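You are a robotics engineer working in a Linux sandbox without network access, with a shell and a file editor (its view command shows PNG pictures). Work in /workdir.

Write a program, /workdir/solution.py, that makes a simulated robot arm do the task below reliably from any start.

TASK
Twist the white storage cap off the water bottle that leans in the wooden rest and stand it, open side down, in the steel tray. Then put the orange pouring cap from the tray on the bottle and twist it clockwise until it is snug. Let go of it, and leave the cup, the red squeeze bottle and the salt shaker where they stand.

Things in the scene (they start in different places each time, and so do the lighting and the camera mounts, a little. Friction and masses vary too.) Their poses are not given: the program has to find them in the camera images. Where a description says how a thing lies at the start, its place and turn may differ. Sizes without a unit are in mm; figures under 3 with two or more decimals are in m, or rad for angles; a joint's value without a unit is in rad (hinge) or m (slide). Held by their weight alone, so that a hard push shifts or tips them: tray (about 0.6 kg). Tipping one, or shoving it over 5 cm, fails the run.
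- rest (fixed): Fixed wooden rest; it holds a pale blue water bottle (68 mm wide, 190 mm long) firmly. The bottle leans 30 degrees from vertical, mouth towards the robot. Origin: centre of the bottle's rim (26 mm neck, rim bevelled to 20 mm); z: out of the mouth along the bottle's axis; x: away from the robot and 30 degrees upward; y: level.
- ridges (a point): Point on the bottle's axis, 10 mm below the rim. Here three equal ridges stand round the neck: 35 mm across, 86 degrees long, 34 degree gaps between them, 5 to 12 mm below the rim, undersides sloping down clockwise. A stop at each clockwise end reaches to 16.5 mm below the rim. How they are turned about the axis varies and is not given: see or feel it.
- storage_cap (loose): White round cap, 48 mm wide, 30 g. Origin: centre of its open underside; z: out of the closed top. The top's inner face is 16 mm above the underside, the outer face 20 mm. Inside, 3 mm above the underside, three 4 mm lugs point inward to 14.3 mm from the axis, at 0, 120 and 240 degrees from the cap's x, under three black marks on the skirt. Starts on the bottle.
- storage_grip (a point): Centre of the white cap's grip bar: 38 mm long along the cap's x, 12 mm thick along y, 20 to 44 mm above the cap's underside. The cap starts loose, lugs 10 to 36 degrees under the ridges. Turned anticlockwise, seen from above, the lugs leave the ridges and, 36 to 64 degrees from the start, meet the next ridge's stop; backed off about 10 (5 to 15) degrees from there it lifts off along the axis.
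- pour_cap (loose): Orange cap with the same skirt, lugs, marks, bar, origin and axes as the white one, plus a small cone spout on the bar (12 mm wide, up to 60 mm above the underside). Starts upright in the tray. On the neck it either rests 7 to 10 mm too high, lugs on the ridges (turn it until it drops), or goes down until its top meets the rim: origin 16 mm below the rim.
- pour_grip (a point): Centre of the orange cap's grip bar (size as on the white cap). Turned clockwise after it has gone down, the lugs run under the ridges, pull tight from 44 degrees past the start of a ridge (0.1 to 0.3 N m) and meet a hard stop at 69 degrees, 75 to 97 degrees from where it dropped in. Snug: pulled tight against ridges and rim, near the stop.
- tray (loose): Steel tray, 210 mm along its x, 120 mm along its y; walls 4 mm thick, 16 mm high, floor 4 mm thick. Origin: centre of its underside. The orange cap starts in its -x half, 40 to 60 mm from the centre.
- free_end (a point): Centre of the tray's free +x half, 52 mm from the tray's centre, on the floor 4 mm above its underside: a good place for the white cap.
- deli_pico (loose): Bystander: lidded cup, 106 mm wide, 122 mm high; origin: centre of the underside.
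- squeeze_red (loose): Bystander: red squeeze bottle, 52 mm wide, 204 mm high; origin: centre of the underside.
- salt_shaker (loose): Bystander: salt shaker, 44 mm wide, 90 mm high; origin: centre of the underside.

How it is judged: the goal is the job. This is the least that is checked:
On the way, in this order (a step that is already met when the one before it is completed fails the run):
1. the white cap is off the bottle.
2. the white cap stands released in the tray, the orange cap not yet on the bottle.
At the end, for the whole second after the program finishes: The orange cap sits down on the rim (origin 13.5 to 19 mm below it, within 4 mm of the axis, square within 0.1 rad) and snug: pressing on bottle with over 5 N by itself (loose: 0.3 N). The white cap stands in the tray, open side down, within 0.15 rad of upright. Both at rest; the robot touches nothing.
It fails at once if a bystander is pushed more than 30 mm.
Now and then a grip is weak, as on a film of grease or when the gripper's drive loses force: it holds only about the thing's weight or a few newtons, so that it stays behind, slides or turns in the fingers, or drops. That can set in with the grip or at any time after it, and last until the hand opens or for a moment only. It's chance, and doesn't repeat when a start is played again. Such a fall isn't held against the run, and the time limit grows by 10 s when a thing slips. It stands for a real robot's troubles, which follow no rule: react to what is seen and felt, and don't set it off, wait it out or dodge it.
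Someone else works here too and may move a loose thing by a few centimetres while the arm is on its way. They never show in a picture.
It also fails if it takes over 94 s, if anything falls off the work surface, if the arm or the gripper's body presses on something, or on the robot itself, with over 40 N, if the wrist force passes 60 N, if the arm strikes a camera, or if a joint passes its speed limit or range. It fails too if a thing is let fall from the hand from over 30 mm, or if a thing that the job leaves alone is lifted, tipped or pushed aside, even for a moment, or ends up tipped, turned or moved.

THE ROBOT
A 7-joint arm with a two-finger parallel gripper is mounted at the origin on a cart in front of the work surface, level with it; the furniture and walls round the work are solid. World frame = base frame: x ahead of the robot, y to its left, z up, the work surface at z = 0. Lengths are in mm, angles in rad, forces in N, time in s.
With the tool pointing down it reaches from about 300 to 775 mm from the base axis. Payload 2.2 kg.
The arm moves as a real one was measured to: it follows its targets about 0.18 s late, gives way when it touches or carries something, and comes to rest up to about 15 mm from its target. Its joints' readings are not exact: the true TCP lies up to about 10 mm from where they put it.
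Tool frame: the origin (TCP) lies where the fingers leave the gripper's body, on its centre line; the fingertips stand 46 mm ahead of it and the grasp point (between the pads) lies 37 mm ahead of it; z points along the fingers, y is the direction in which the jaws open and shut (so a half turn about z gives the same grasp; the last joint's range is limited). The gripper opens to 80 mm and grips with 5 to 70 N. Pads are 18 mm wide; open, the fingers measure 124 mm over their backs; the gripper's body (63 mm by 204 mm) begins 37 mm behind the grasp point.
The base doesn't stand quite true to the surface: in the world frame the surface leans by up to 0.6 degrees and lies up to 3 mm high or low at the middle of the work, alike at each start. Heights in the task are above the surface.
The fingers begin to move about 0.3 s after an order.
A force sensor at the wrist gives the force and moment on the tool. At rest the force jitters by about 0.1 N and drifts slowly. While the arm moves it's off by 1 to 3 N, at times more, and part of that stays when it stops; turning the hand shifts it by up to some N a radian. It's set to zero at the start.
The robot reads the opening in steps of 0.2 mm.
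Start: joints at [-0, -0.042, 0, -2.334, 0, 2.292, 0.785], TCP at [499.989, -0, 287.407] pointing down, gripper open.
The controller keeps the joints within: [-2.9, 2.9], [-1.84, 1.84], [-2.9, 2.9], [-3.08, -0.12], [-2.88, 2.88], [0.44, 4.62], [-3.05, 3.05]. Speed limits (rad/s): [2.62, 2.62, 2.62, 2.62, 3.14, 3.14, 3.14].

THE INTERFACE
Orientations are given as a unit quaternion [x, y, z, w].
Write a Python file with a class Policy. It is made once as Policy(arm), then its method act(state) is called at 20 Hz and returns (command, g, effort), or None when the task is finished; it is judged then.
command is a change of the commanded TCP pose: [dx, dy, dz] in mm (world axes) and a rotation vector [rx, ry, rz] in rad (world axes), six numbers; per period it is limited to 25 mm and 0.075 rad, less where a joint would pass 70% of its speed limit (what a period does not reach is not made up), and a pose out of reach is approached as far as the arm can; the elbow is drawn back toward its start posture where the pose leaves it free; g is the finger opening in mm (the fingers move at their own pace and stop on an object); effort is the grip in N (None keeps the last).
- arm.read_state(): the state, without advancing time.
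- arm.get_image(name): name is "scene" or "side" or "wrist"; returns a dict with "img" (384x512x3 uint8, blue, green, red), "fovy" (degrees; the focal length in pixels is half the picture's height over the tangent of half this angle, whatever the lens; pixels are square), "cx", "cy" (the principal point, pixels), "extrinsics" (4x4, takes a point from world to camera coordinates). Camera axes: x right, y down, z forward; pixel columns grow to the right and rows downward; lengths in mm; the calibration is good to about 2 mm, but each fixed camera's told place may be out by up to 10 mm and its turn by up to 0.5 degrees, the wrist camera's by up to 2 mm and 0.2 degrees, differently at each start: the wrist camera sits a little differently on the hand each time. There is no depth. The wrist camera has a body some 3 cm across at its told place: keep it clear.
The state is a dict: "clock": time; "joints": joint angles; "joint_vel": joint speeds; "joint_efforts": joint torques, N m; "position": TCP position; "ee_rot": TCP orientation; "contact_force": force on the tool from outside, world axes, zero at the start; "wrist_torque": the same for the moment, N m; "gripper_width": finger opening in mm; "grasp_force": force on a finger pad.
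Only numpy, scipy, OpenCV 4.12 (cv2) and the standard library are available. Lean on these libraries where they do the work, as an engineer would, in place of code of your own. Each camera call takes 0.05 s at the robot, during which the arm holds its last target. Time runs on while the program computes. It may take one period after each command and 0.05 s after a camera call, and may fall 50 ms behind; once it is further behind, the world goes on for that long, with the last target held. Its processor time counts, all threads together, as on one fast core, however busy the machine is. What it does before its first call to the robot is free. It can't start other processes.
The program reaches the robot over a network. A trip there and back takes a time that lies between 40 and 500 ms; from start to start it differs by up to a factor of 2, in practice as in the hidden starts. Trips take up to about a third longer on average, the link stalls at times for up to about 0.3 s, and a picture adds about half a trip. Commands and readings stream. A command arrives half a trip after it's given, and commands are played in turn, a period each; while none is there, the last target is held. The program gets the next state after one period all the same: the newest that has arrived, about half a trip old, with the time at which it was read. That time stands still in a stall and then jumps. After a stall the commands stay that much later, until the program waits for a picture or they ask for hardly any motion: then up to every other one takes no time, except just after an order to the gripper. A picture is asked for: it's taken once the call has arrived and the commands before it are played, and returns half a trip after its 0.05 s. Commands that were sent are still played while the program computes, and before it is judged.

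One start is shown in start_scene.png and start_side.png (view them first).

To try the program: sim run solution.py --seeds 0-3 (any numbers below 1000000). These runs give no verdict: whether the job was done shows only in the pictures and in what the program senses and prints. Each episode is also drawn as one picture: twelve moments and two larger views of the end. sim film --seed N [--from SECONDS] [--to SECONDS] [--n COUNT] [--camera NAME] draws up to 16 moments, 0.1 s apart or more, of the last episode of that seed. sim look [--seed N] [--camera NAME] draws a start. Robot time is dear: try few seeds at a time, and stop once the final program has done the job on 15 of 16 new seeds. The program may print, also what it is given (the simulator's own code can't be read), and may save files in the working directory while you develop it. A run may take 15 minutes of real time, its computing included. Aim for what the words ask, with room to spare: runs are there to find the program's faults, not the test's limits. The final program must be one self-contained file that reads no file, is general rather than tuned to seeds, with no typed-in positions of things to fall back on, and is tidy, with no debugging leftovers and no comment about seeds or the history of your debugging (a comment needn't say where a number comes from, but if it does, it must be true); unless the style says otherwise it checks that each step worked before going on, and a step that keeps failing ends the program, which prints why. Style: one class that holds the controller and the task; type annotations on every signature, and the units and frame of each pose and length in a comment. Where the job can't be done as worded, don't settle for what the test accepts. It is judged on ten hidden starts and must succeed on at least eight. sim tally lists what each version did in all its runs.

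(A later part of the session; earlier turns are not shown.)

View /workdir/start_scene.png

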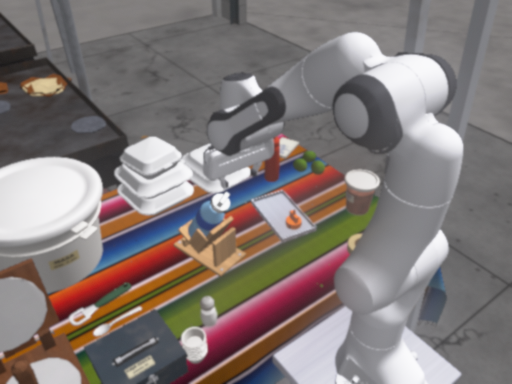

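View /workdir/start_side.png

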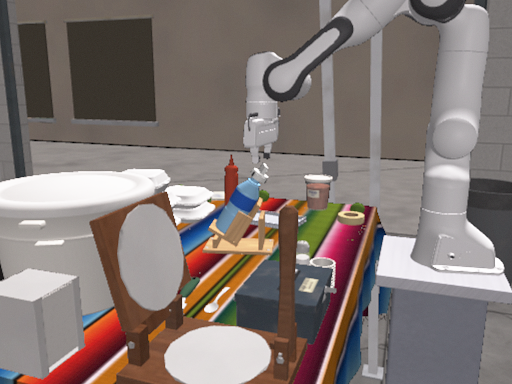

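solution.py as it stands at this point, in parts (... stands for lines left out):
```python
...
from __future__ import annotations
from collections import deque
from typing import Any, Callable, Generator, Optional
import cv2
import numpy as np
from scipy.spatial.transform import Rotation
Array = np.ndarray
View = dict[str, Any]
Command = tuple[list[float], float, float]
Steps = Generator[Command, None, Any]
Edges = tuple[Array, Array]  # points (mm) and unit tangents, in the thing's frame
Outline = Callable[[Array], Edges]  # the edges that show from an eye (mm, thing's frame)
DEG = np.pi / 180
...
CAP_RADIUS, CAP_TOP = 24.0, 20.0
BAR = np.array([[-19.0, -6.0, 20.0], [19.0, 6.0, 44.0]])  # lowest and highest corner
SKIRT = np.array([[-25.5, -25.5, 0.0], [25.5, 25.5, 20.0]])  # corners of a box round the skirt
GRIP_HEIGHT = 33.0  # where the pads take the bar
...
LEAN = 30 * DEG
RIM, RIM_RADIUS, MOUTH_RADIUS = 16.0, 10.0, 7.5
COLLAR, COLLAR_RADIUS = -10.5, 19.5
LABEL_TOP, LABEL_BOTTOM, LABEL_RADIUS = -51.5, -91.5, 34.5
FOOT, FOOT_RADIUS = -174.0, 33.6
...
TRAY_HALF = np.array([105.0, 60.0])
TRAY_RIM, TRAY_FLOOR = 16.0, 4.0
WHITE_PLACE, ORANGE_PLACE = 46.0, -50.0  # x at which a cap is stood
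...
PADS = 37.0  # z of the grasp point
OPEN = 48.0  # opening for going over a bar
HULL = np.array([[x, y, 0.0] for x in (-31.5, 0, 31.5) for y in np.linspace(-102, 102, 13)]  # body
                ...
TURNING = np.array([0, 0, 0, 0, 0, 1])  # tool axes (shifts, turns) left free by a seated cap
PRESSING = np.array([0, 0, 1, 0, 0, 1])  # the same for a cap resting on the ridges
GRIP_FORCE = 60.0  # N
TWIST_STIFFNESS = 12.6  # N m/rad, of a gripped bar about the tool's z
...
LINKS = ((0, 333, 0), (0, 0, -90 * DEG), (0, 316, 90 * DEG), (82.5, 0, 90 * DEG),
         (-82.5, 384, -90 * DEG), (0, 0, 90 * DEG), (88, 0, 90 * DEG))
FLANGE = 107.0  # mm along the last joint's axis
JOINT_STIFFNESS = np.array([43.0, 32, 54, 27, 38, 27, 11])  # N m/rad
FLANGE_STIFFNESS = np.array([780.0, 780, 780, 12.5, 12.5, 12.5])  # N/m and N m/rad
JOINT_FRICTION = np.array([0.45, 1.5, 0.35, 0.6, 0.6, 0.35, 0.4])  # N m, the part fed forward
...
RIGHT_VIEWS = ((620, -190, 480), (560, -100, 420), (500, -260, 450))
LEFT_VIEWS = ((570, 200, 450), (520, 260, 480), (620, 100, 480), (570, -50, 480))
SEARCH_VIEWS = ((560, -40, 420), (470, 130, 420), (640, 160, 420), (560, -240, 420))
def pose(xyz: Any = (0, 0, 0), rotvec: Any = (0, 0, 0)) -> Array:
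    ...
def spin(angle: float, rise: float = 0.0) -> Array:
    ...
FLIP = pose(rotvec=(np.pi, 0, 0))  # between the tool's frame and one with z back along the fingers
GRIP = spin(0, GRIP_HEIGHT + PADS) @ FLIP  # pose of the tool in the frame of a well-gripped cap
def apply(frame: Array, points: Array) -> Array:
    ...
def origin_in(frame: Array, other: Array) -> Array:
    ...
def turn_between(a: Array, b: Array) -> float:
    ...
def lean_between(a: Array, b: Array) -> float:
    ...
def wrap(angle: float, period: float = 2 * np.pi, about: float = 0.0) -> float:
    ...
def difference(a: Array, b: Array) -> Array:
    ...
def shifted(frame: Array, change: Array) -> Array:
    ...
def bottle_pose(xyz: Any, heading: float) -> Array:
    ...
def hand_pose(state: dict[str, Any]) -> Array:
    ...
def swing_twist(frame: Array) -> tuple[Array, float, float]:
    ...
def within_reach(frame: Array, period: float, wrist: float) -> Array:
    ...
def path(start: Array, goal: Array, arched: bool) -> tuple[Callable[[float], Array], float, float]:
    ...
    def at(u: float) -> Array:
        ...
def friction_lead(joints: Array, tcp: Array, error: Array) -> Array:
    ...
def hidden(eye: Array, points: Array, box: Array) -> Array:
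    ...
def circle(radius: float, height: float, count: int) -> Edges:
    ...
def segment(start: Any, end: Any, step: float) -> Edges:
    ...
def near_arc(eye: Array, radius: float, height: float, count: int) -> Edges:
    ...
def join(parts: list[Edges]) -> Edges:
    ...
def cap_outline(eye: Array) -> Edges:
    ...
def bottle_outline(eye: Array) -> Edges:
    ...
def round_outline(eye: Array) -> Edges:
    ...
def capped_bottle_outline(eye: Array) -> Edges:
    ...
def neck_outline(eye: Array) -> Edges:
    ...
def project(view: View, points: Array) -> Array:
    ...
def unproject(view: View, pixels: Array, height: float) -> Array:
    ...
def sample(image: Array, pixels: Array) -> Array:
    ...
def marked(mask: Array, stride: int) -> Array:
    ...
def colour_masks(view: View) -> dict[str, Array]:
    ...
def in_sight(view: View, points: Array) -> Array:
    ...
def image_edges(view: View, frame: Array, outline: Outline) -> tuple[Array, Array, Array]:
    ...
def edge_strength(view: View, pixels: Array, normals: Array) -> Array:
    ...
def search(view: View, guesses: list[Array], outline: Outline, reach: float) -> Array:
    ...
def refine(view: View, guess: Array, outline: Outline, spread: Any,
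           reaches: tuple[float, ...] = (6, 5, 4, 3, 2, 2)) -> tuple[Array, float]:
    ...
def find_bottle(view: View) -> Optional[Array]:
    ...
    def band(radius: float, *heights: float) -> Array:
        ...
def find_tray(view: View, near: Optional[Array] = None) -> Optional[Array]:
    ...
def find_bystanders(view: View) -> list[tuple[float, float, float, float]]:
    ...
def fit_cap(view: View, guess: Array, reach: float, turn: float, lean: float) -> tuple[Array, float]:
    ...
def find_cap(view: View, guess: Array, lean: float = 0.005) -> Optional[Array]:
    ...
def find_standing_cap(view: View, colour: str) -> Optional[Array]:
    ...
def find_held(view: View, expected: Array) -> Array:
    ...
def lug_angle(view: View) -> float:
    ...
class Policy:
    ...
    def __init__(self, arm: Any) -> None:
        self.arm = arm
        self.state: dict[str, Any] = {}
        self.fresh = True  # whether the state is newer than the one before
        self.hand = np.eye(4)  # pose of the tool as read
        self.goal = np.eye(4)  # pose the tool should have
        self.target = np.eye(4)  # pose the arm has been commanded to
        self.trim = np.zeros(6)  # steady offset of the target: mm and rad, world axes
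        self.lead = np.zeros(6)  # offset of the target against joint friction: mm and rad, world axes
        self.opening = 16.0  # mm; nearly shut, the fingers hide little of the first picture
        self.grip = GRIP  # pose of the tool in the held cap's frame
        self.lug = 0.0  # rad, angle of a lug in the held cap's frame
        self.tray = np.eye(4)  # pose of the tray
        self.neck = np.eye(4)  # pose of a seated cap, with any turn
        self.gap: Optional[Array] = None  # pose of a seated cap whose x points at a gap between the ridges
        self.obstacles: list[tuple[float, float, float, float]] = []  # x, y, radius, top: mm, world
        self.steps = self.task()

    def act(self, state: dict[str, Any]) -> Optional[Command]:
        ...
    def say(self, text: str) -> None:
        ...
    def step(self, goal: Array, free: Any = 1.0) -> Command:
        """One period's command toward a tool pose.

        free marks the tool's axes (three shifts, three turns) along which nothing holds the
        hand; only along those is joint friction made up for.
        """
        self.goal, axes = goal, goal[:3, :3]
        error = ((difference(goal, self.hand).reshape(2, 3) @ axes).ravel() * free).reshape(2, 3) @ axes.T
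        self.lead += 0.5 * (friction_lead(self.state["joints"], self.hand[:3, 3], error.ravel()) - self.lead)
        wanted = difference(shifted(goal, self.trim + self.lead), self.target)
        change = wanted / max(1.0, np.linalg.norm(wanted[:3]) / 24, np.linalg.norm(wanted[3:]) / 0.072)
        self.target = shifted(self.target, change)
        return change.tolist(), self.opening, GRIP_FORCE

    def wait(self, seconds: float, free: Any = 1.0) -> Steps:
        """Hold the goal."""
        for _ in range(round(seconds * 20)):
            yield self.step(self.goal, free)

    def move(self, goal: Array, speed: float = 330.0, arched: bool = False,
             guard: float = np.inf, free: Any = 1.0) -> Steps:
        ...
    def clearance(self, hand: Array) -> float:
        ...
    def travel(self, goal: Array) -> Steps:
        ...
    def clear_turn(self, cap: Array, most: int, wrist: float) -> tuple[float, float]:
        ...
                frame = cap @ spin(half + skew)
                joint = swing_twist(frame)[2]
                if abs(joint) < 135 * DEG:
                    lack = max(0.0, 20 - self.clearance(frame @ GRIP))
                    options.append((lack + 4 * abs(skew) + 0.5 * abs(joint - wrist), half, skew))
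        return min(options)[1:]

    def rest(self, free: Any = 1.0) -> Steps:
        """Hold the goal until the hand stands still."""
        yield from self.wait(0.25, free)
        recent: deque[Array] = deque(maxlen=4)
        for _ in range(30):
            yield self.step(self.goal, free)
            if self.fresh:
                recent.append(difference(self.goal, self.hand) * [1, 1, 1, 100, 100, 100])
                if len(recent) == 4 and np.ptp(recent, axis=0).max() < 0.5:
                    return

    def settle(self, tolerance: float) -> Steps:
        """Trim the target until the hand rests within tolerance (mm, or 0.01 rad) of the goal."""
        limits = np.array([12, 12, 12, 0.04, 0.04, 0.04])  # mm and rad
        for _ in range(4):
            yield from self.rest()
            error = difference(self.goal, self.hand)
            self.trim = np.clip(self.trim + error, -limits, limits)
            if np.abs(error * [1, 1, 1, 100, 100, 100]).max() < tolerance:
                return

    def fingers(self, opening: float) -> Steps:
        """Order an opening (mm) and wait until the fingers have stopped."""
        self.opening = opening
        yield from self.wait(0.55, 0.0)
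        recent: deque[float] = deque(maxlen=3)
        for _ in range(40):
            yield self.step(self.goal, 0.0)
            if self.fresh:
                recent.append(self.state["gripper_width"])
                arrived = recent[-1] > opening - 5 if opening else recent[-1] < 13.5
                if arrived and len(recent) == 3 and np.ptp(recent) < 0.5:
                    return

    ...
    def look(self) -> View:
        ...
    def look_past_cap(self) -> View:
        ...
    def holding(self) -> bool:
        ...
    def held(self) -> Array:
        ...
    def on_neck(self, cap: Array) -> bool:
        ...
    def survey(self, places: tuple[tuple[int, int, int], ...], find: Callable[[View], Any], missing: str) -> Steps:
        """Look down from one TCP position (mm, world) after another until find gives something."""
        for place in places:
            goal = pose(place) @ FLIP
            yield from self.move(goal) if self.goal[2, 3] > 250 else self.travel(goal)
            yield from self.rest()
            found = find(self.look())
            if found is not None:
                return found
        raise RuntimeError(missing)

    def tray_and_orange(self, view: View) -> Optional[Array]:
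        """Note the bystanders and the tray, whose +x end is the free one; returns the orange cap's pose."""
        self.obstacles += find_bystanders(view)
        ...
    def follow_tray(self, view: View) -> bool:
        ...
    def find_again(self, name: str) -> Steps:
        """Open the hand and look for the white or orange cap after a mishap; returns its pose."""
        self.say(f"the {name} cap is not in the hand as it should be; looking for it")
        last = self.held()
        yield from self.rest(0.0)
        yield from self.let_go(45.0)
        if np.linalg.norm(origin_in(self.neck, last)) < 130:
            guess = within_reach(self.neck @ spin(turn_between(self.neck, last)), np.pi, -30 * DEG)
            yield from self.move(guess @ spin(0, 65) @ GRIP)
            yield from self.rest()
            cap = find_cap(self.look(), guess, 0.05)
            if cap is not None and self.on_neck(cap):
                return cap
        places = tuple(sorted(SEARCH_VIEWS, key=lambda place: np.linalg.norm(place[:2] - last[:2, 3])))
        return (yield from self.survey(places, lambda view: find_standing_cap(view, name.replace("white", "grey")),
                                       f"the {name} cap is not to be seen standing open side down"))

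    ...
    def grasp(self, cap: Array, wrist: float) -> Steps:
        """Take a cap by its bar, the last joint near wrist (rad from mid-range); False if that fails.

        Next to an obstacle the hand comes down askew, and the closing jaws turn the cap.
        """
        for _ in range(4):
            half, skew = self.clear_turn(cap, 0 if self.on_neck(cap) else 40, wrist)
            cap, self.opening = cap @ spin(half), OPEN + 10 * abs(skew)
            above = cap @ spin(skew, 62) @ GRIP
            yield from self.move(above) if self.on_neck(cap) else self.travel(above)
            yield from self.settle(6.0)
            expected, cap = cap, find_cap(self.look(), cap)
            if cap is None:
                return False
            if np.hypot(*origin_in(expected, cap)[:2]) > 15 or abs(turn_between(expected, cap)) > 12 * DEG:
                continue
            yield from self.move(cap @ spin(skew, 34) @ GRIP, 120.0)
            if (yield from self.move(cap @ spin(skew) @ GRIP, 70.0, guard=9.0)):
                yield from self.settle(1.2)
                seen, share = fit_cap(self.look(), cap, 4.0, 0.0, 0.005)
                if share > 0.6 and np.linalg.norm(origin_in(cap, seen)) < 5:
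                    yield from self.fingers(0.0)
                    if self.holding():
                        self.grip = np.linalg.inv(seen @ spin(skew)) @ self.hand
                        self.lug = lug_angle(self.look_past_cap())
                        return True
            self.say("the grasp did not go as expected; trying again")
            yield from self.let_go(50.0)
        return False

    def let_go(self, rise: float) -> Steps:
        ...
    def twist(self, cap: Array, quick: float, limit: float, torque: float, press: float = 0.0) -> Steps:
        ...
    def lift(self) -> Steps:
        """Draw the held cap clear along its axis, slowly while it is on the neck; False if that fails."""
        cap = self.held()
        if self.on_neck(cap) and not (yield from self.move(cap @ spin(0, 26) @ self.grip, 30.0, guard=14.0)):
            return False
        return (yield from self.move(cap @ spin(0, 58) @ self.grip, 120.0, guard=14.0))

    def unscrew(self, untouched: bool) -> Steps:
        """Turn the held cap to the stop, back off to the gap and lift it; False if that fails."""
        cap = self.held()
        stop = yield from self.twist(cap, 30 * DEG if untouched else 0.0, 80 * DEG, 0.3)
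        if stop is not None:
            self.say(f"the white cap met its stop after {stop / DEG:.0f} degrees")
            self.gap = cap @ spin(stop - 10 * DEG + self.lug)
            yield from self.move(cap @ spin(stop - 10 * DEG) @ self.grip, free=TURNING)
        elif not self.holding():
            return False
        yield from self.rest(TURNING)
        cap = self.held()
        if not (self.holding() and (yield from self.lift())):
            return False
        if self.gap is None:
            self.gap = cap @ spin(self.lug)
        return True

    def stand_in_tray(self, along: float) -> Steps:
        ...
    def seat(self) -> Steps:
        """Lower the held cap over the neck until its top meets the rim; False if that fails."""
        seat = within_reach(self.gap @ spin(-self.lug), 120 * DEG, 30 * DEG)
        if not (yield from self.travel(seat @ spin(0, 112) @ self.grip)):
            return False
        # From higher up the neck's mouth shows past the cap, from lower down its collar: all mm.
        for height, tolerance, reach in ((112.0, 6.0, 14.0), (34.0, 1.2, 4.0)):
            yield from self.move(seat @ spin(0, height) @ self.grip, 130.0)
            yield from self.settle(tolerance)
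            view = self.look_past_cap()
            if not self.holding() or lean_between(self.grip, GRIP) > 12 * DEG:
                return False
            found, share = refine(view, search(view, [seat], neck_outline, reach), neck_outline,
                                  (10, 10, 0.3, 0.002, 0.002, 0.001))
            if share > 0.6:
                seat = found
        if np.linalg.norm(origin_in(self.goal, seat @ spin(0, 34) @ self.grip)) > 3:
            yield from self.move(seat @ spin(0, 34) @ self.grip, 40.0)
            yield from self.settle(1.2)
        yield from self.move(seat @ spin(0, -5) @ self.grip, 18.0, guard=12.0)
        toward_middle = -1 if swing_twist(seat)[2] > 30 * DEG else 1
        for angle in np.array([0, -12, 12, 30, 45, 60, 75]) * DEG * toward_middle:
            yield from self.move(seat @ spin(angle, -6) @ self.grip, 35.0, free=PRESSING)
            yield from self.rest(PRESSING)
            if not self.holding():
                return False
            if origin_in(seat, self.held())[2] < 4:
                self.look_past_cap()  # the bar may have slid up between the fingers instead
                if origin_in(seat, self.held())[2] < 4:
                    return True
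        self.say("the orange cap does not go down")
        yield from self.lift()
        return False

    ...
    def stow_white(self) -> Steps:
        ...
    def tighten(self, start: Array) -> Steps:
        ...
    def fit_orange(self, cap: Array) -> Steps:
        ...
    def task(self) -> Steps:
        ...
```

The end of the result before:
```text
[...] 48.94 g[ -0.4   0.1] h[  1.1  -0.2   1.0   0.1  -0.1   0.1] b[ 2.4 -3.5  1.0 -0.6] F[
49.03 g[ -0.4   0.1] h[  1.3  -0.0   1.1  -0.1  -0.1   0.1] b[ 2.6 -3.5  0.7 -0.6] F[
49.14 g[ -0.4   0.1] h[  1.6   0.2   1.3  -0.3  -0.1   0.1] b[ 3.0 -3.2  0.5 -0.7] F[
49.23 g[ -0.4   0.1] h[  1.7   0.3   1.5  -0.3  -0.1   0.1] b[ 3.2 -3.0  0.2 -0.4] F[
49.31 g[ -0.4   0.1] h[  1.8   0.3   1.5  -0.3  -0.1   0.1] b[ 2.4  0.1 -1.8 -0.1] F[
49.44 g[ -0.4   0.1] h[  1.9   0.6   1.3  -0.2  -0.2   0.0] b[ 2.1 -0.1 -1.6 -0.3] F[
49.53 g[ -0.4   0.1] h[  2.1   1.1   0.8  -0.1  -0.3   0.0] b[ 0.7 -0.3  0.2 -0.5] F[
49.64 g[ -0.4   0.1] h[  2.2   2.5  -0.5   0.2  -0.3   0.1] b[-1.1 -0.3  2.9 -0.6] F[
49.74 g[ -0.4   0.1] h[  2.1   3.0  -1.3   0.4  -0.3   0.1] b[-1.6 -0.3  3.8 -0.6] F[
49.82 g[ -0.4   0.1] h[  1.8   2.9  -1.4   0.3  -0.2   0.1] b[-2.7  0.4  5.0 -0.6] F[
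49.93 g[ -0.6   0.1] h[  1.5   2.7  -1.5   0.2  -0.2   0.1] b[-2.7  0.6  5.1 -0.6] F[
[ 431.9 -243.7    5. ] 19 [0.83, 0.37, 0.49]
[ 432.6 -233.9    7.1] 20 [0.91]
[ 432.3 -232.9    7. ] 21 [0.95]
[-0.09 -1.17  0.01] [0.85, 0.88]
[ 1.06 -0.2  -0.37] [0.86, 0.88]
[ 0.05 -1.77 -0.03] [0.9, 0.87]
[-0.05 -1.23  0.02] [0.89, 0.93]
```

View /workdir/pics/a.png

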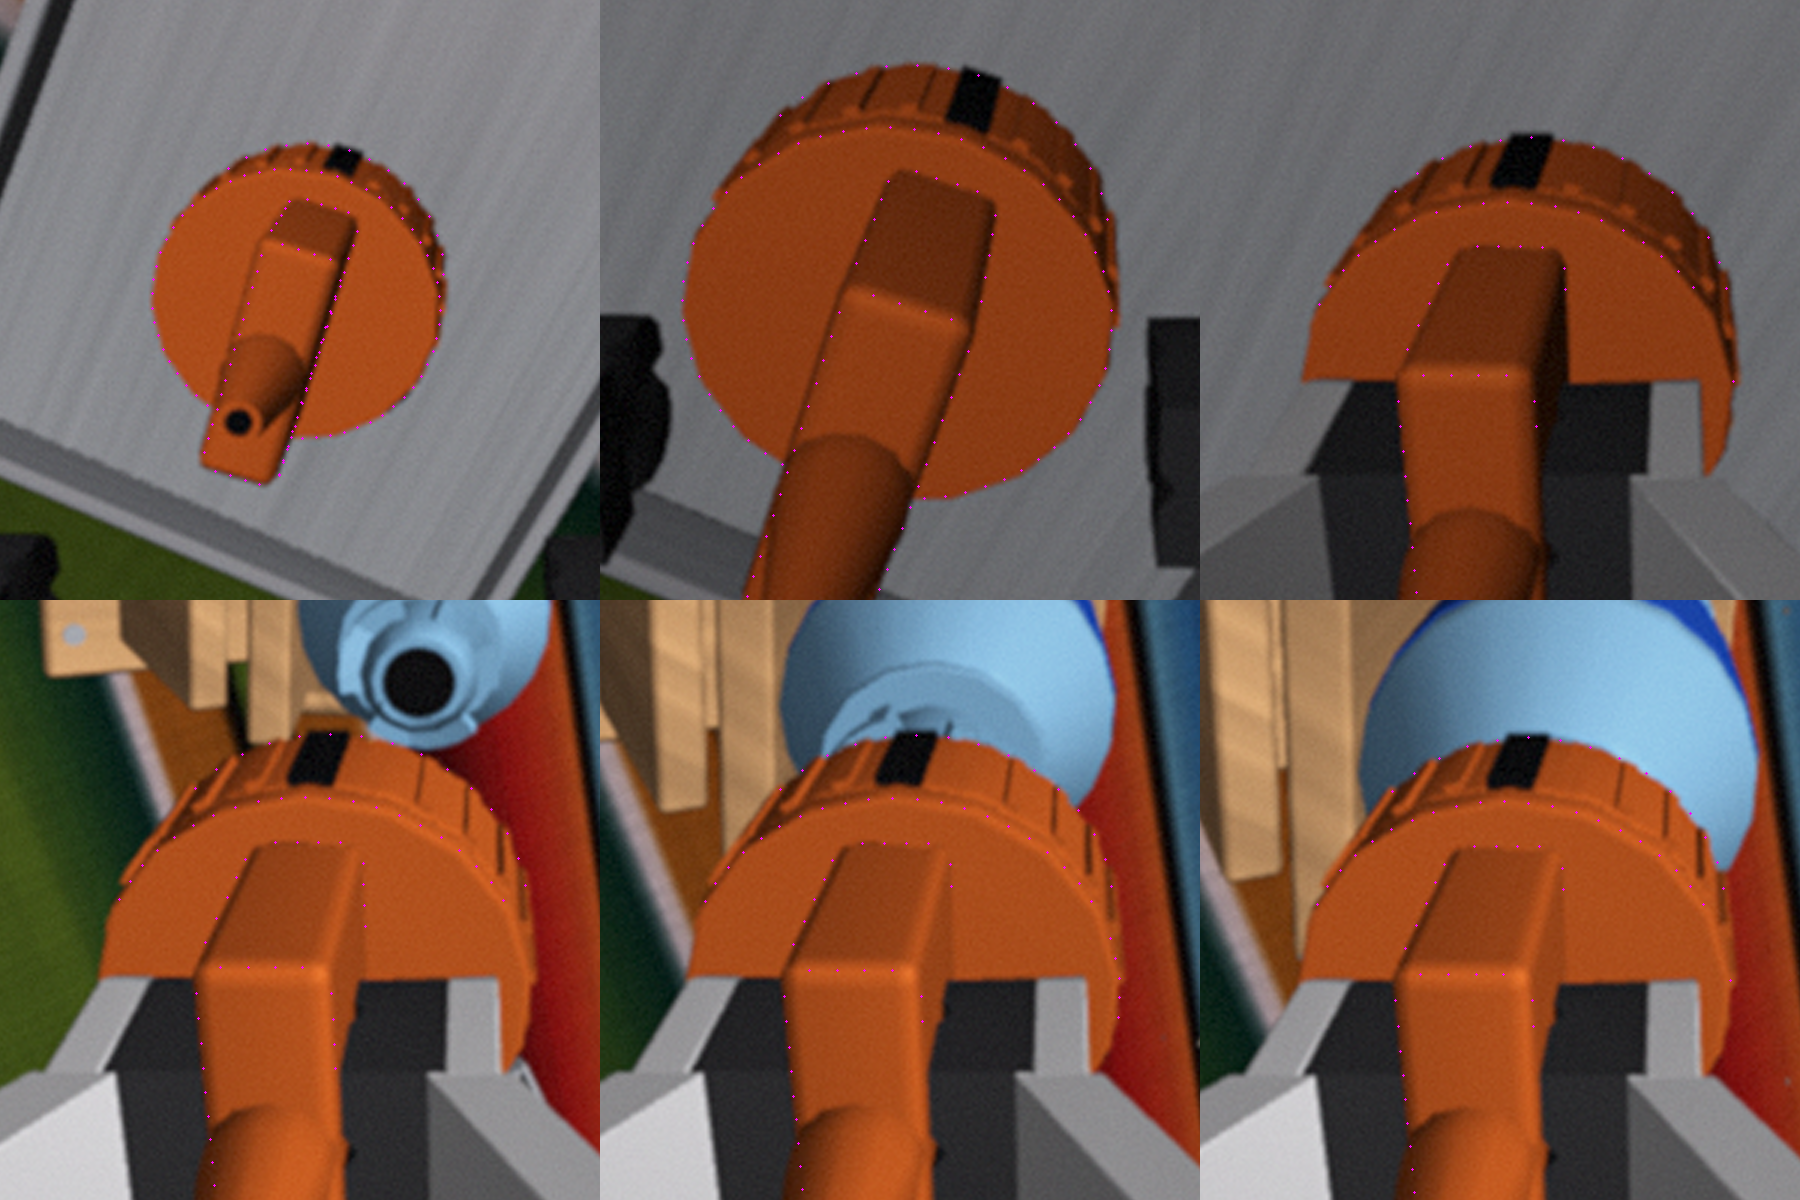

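```bash
cd /workdir; python3 - <<'E'
s=open('solution.py').read()
def rep(a,b):
    global s
    assert s.count(a)==1,(a,s.count(a)); s=s.replace(a,b)
rep('''        hand; only along those is joint friction made up for.
        """
        self.goal, axes = goal, goal[:3, :3]
        error = ((difference(goal, self.hand).reshape(2, 3) @ axes).ravel() * free).reshape(2, 3) @ axes.T
        self.lead += 0.5 * (friction_lead(self.state["joints"], self.hand[:3, 3], error.ravel()) - self.lead)
''','''        hand; only along those is joint friction made up for. None keeps the lead as it is.
        """
        self.goal, axes = goal, goal[:3, :3]
        if free is not None:
            error = ((difference(goal, self.hand).reshape(2, 3) @ axes).ravel() * free).reshape(2, 3) @ axes.T
            self.lead += 0.5 * (friction_lead(self.state["joints"], self.hand[:3, 3], error.ravel()) - self.lead)
''')
rep("def wait(self, seconds: float, free: Any = 1.0)","def wait(self, seconds: float, free: Any = None)")
rep("def rest(self, free: Any = 1.0)","def rest(self, free: Any = None)")
rep('''        for _ in range(4):
            yield from self.rest()
            error = difference(self.goal, self.hand)
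            self.trim = np.clip(self.trim + error, -limits, limits)
            if np.abs(error * [1, 1, 1, 100, 100, 100]).max() < tolerance:
                return
''','''        yield from self.rest()
        for _ in range(3):
            error = difference(self.goal, self.hand)
            self.trim = np.clip(self.trim + 0.8 * error, -limits, limits)
            if np.abs(error * [1, 1, 1, 100, 100, 100]).max() < tolerance:
                return
            self.lead = friction_lead(self.state["joints"], self.hand[:3, 3], error)
            yield from self.wait(0.25)
            yield from self.rest()
''')
rep('''        self.opening = opening
        yield from self.wait(0.55, 0.0)
''','''        self.opening, free = opening, 0.0 if opening else None
        yield from self.wait(0.55, free)
''')
rep('''            yield self.step(self.goal, 0.0)
''','''            yield self.step(self.goal, free)
''')
rep('''            yield from self.move(cap @ spin(skew, 34) @ GRIP, 120.0)
            if (yield from self.move(cap @ spin(skew) @ GRIP, 70.0, guard=9.0)):
                yield from self.settle(1.2)''','''            if (yield from self.move(cap @ spin(skew) @ GRIP, 70.0, guard=9.0)):
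                yield from self.settle(1.5)''')
rep('''((112.0, 6.0, 14.0), (34.0, 1.2, 4.0)):
            yield from self.move(seat @ spin(0, height) @ self.grip, 130.0)
''','''((112.0, 6.0, 14.0), (34.0, 1.5, 4.0)):
            if not (yield from self.travel(seat @ spin(0, height) @ self.grip) if height > 100
                    else self.move(seat @ spin(0, height) @ self.grip, 110.0)):
                return False
''')
rep('''        if not (yield from self.travel(seat @ spin(0, 112) @ self.grip)):
            return False
''','')
rep('''self.grip)) > 3:
            yield from self.move(seat @ spin(0, 34) @ self.grip, 40.0)
            yield from self.settle(1.2)''','''self.grip)) > 4:
            yield from self.move(seat @ spin(0, 34) @ self.grip, 40.0)
            yield from self.settle(1.5)''')
rep('''        cap = self.held()
        if self.on_neck(cap) and not''','''        cap = self.held()
        if self.state["grasp_force"] < GRIP_FORCE / 4:
            self.say("the grip is weak; gripping again")
            self.goal = self.hand
            yield from self.fingers(OPEN / 2)
            yield from self.fingers(0.0)
            if not self.holding():
                return False
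        if self.on_neck(cap) and not''')
rep('''        places = tuple(sorted(SEARCH_VIEWS, key=lambda place: np.linalg.norm(place[:2] - last[:2, 3])))
        return (yield from self.survey(places, lambda view: find_standing_cap(view, name.replace("white", "grey")),
''','''        elif last[2, 3] < 150:
            yield from self.rest()
            cap = find_standing_cap(self.look(), colour)
            if cap is not None:
                return cap
        places = tuple(sorted(SEARCH_VIEWS, key=lambda place: np.linalg.norm(place[:2] - last[:2, 3])))
        return (yield from self.survey(places, lambda view: find_standing_cap(view, colour),
''')
rep('''        last = self.held()
        yield from self.rest(0.0)
''','''        last, colour = self.held(), "grey" if name == "white" else name
        yield from self.rest(0.0)
''')
rep('''        self.arm = arm
''','''        cv2.setNumThreads(1)
        self.arm = arm
''')
open('solution.py','w').write(s)
E
cat > inj.py <<'E'


_B2 = Policy
class Policy(_B2):
    def __init__(self, arm):
        self._done=set(); self._mode=None; super().__init__(arm)
    def _once(self,k,cond):
        if k in FAULTS and k not in self._done and cond:
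            self._done.add(k); print('INJECT',k,self.state['clock']); return True
    def act(self, st):
        if self._mode=='gone': st=dict(st,gripper_width=0.5,grasp_force=0.)
        c=super().act(st)
        if c is None: return c
        w=self._where()
        if self._once('wtwist','unscrew/twist' in w) or self._once('otwist','tighten/twist' in w): self._mode='weak'
        if self._once('wlift','unscrew/lift/move' in w): self._mode='slip'; self._n=0
        if self._once('lug','seat' in w): pass
        if self.opening>0: self._mode=None
        if self._mode=='weak': return c[0],c[1],5.
        if self._mode in('slip','gone'):
            self._n+=1
            if self._n>22: self._mode='gone'
            return (c[0] if self._n>0 else [0]*6),(13.2 if self._mode=='slip' else 30),c[2]
        return c
    def seat(self):
        if self._once('flip',True): self.lug=60*DEG-self.lug
        if self._once('back',True):
            yield from self.travel(within_reach(self.gap,120*DEG,30*DEG)@spin(0,112)@self.grip); return False
        return (yield from super().seat())
    def stand_in_tray(self,along):
        if self._once('cloth',along==(ORANGE_PLACE if 'back' in FAULTS else WHITE_PLACE)):
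            spot=self.tray@pose((0,105,0))
            yield from self.travel(spot@spin(0,20)@self.grip); yield from self.settle(6)
            yield from self.move(spot@spin(0,-20)@self.grip,16,guard=3.5); yield from self.rest(0.)
            yield from self.let_go(150); return None
        return (yield from super().stand_in_tray(along))
E
mk(){ (cat solution.py devtail.py; echo "FAULTS='$2'.split()"; cat inj.py) > $1; }
mk fa.py "wtwist otwist"; mk fb.py "wlift flip"; mk fc.py "back cloth"; mk fd.py "cloth"
(sim run fa.py --seeds 21; sim run fb.py --seeds 22; sim run fc.py --seeds 8;  sim run fd.py --seeds 0) | grep -v drawn
```

```text
seed 21: ran (84.16 s, 1.0 s of it while the program computed)
  peaks (forces smoothed over 0.04 s; joint_speed as a share of its limit): {'wrist_N': 9.35, 'joint_speed': 0.44}
  printed:
    log 216597_33
    INJECT wtwist 15.1583
     18.6 s  the white cap is not in the hand as it should be; looking for it
     34.4 s  the white cap met its stop after 14 degrees
     46.6 s  the white cap stands in the tray at x 42, y -3 mm, leaning 0.02 rad
    INJECT otwist 64.0833
     71.1 s  the orange cap is turned 86 degrees and +0.6 mm from where it dropped in; stop not felt
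     82.4 s  the orange cap is turned 86 degrees and +0.2 mm from where it dropped in; stop felt
     82.4 s  done
1 run
seed 22: ran (35.12 s, 2.0 s of it while the program computed)
  peaks (forces smoothed over 0.04 s; joint_speed as a share of its limit): {'wrist_N': 3.13, 'joint_speed': 0.61}
  printed:
    log 216680_70
     17.0 s  the white cap met its stop after 62 degrees
    INJECT wlift 18.3083
     19.5 s  the white cap is not in the hand as it should be; looking for it
     33.3 s  giving up: the white cap is not to be seen standing open side down
1 run
seed 8: ran (87.8 s, 1.38 s of it while the program computed)
  peaks (forces smoothed over 0.04 s; joint_speed as a share of its limit): {'wrist_N': 11.09, 'joint_speed': 0.57}
  printed:
    log 216719_61
     16.3 s  the white cap met its stop after 55 degrees
     30.5 s  the white cap stands in the tray at x 46, y -2 mm, leaning 0.02 rad
    INJECT back 37.2
     39.8 s  standing the orange cap in the tray to take a new grip
    INJECT cloth 39.8
     47.9 s  the orange cap is not in the hand as it should be; looking for it
     58.2 s  the orange cap is not in the hand as it should be; looking for it
     86.2 s  the orange cap is turned 86 degrees and +0.3 mm from where it dropped in; stop felt
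     86.2 s  done
1 run
seed 0: ran (69.53 s, 1.1 s of it while the program computed)
  peaks (forces smoothed over 0.04 s; joint_speed as a share of its limit): {'wrist_N': 9.82, 'joint_speed': 0.6}
  printed:
    log 216819_64
     16.1 s  the white cap met its stop after 63 degrees
    INJECT cloth 19.1917
     27.2 s  the white cap is not in the hand as it should be; looking for it
     45.2 s  the white cap stands in the tray at x 47, y 0 mm, leaning 0.02 rad
     67.9 s  the orange cap is turned 86 degrees and -0.1 mm from where it dropped in; stop felt
     67.9 s  done
1 run
```

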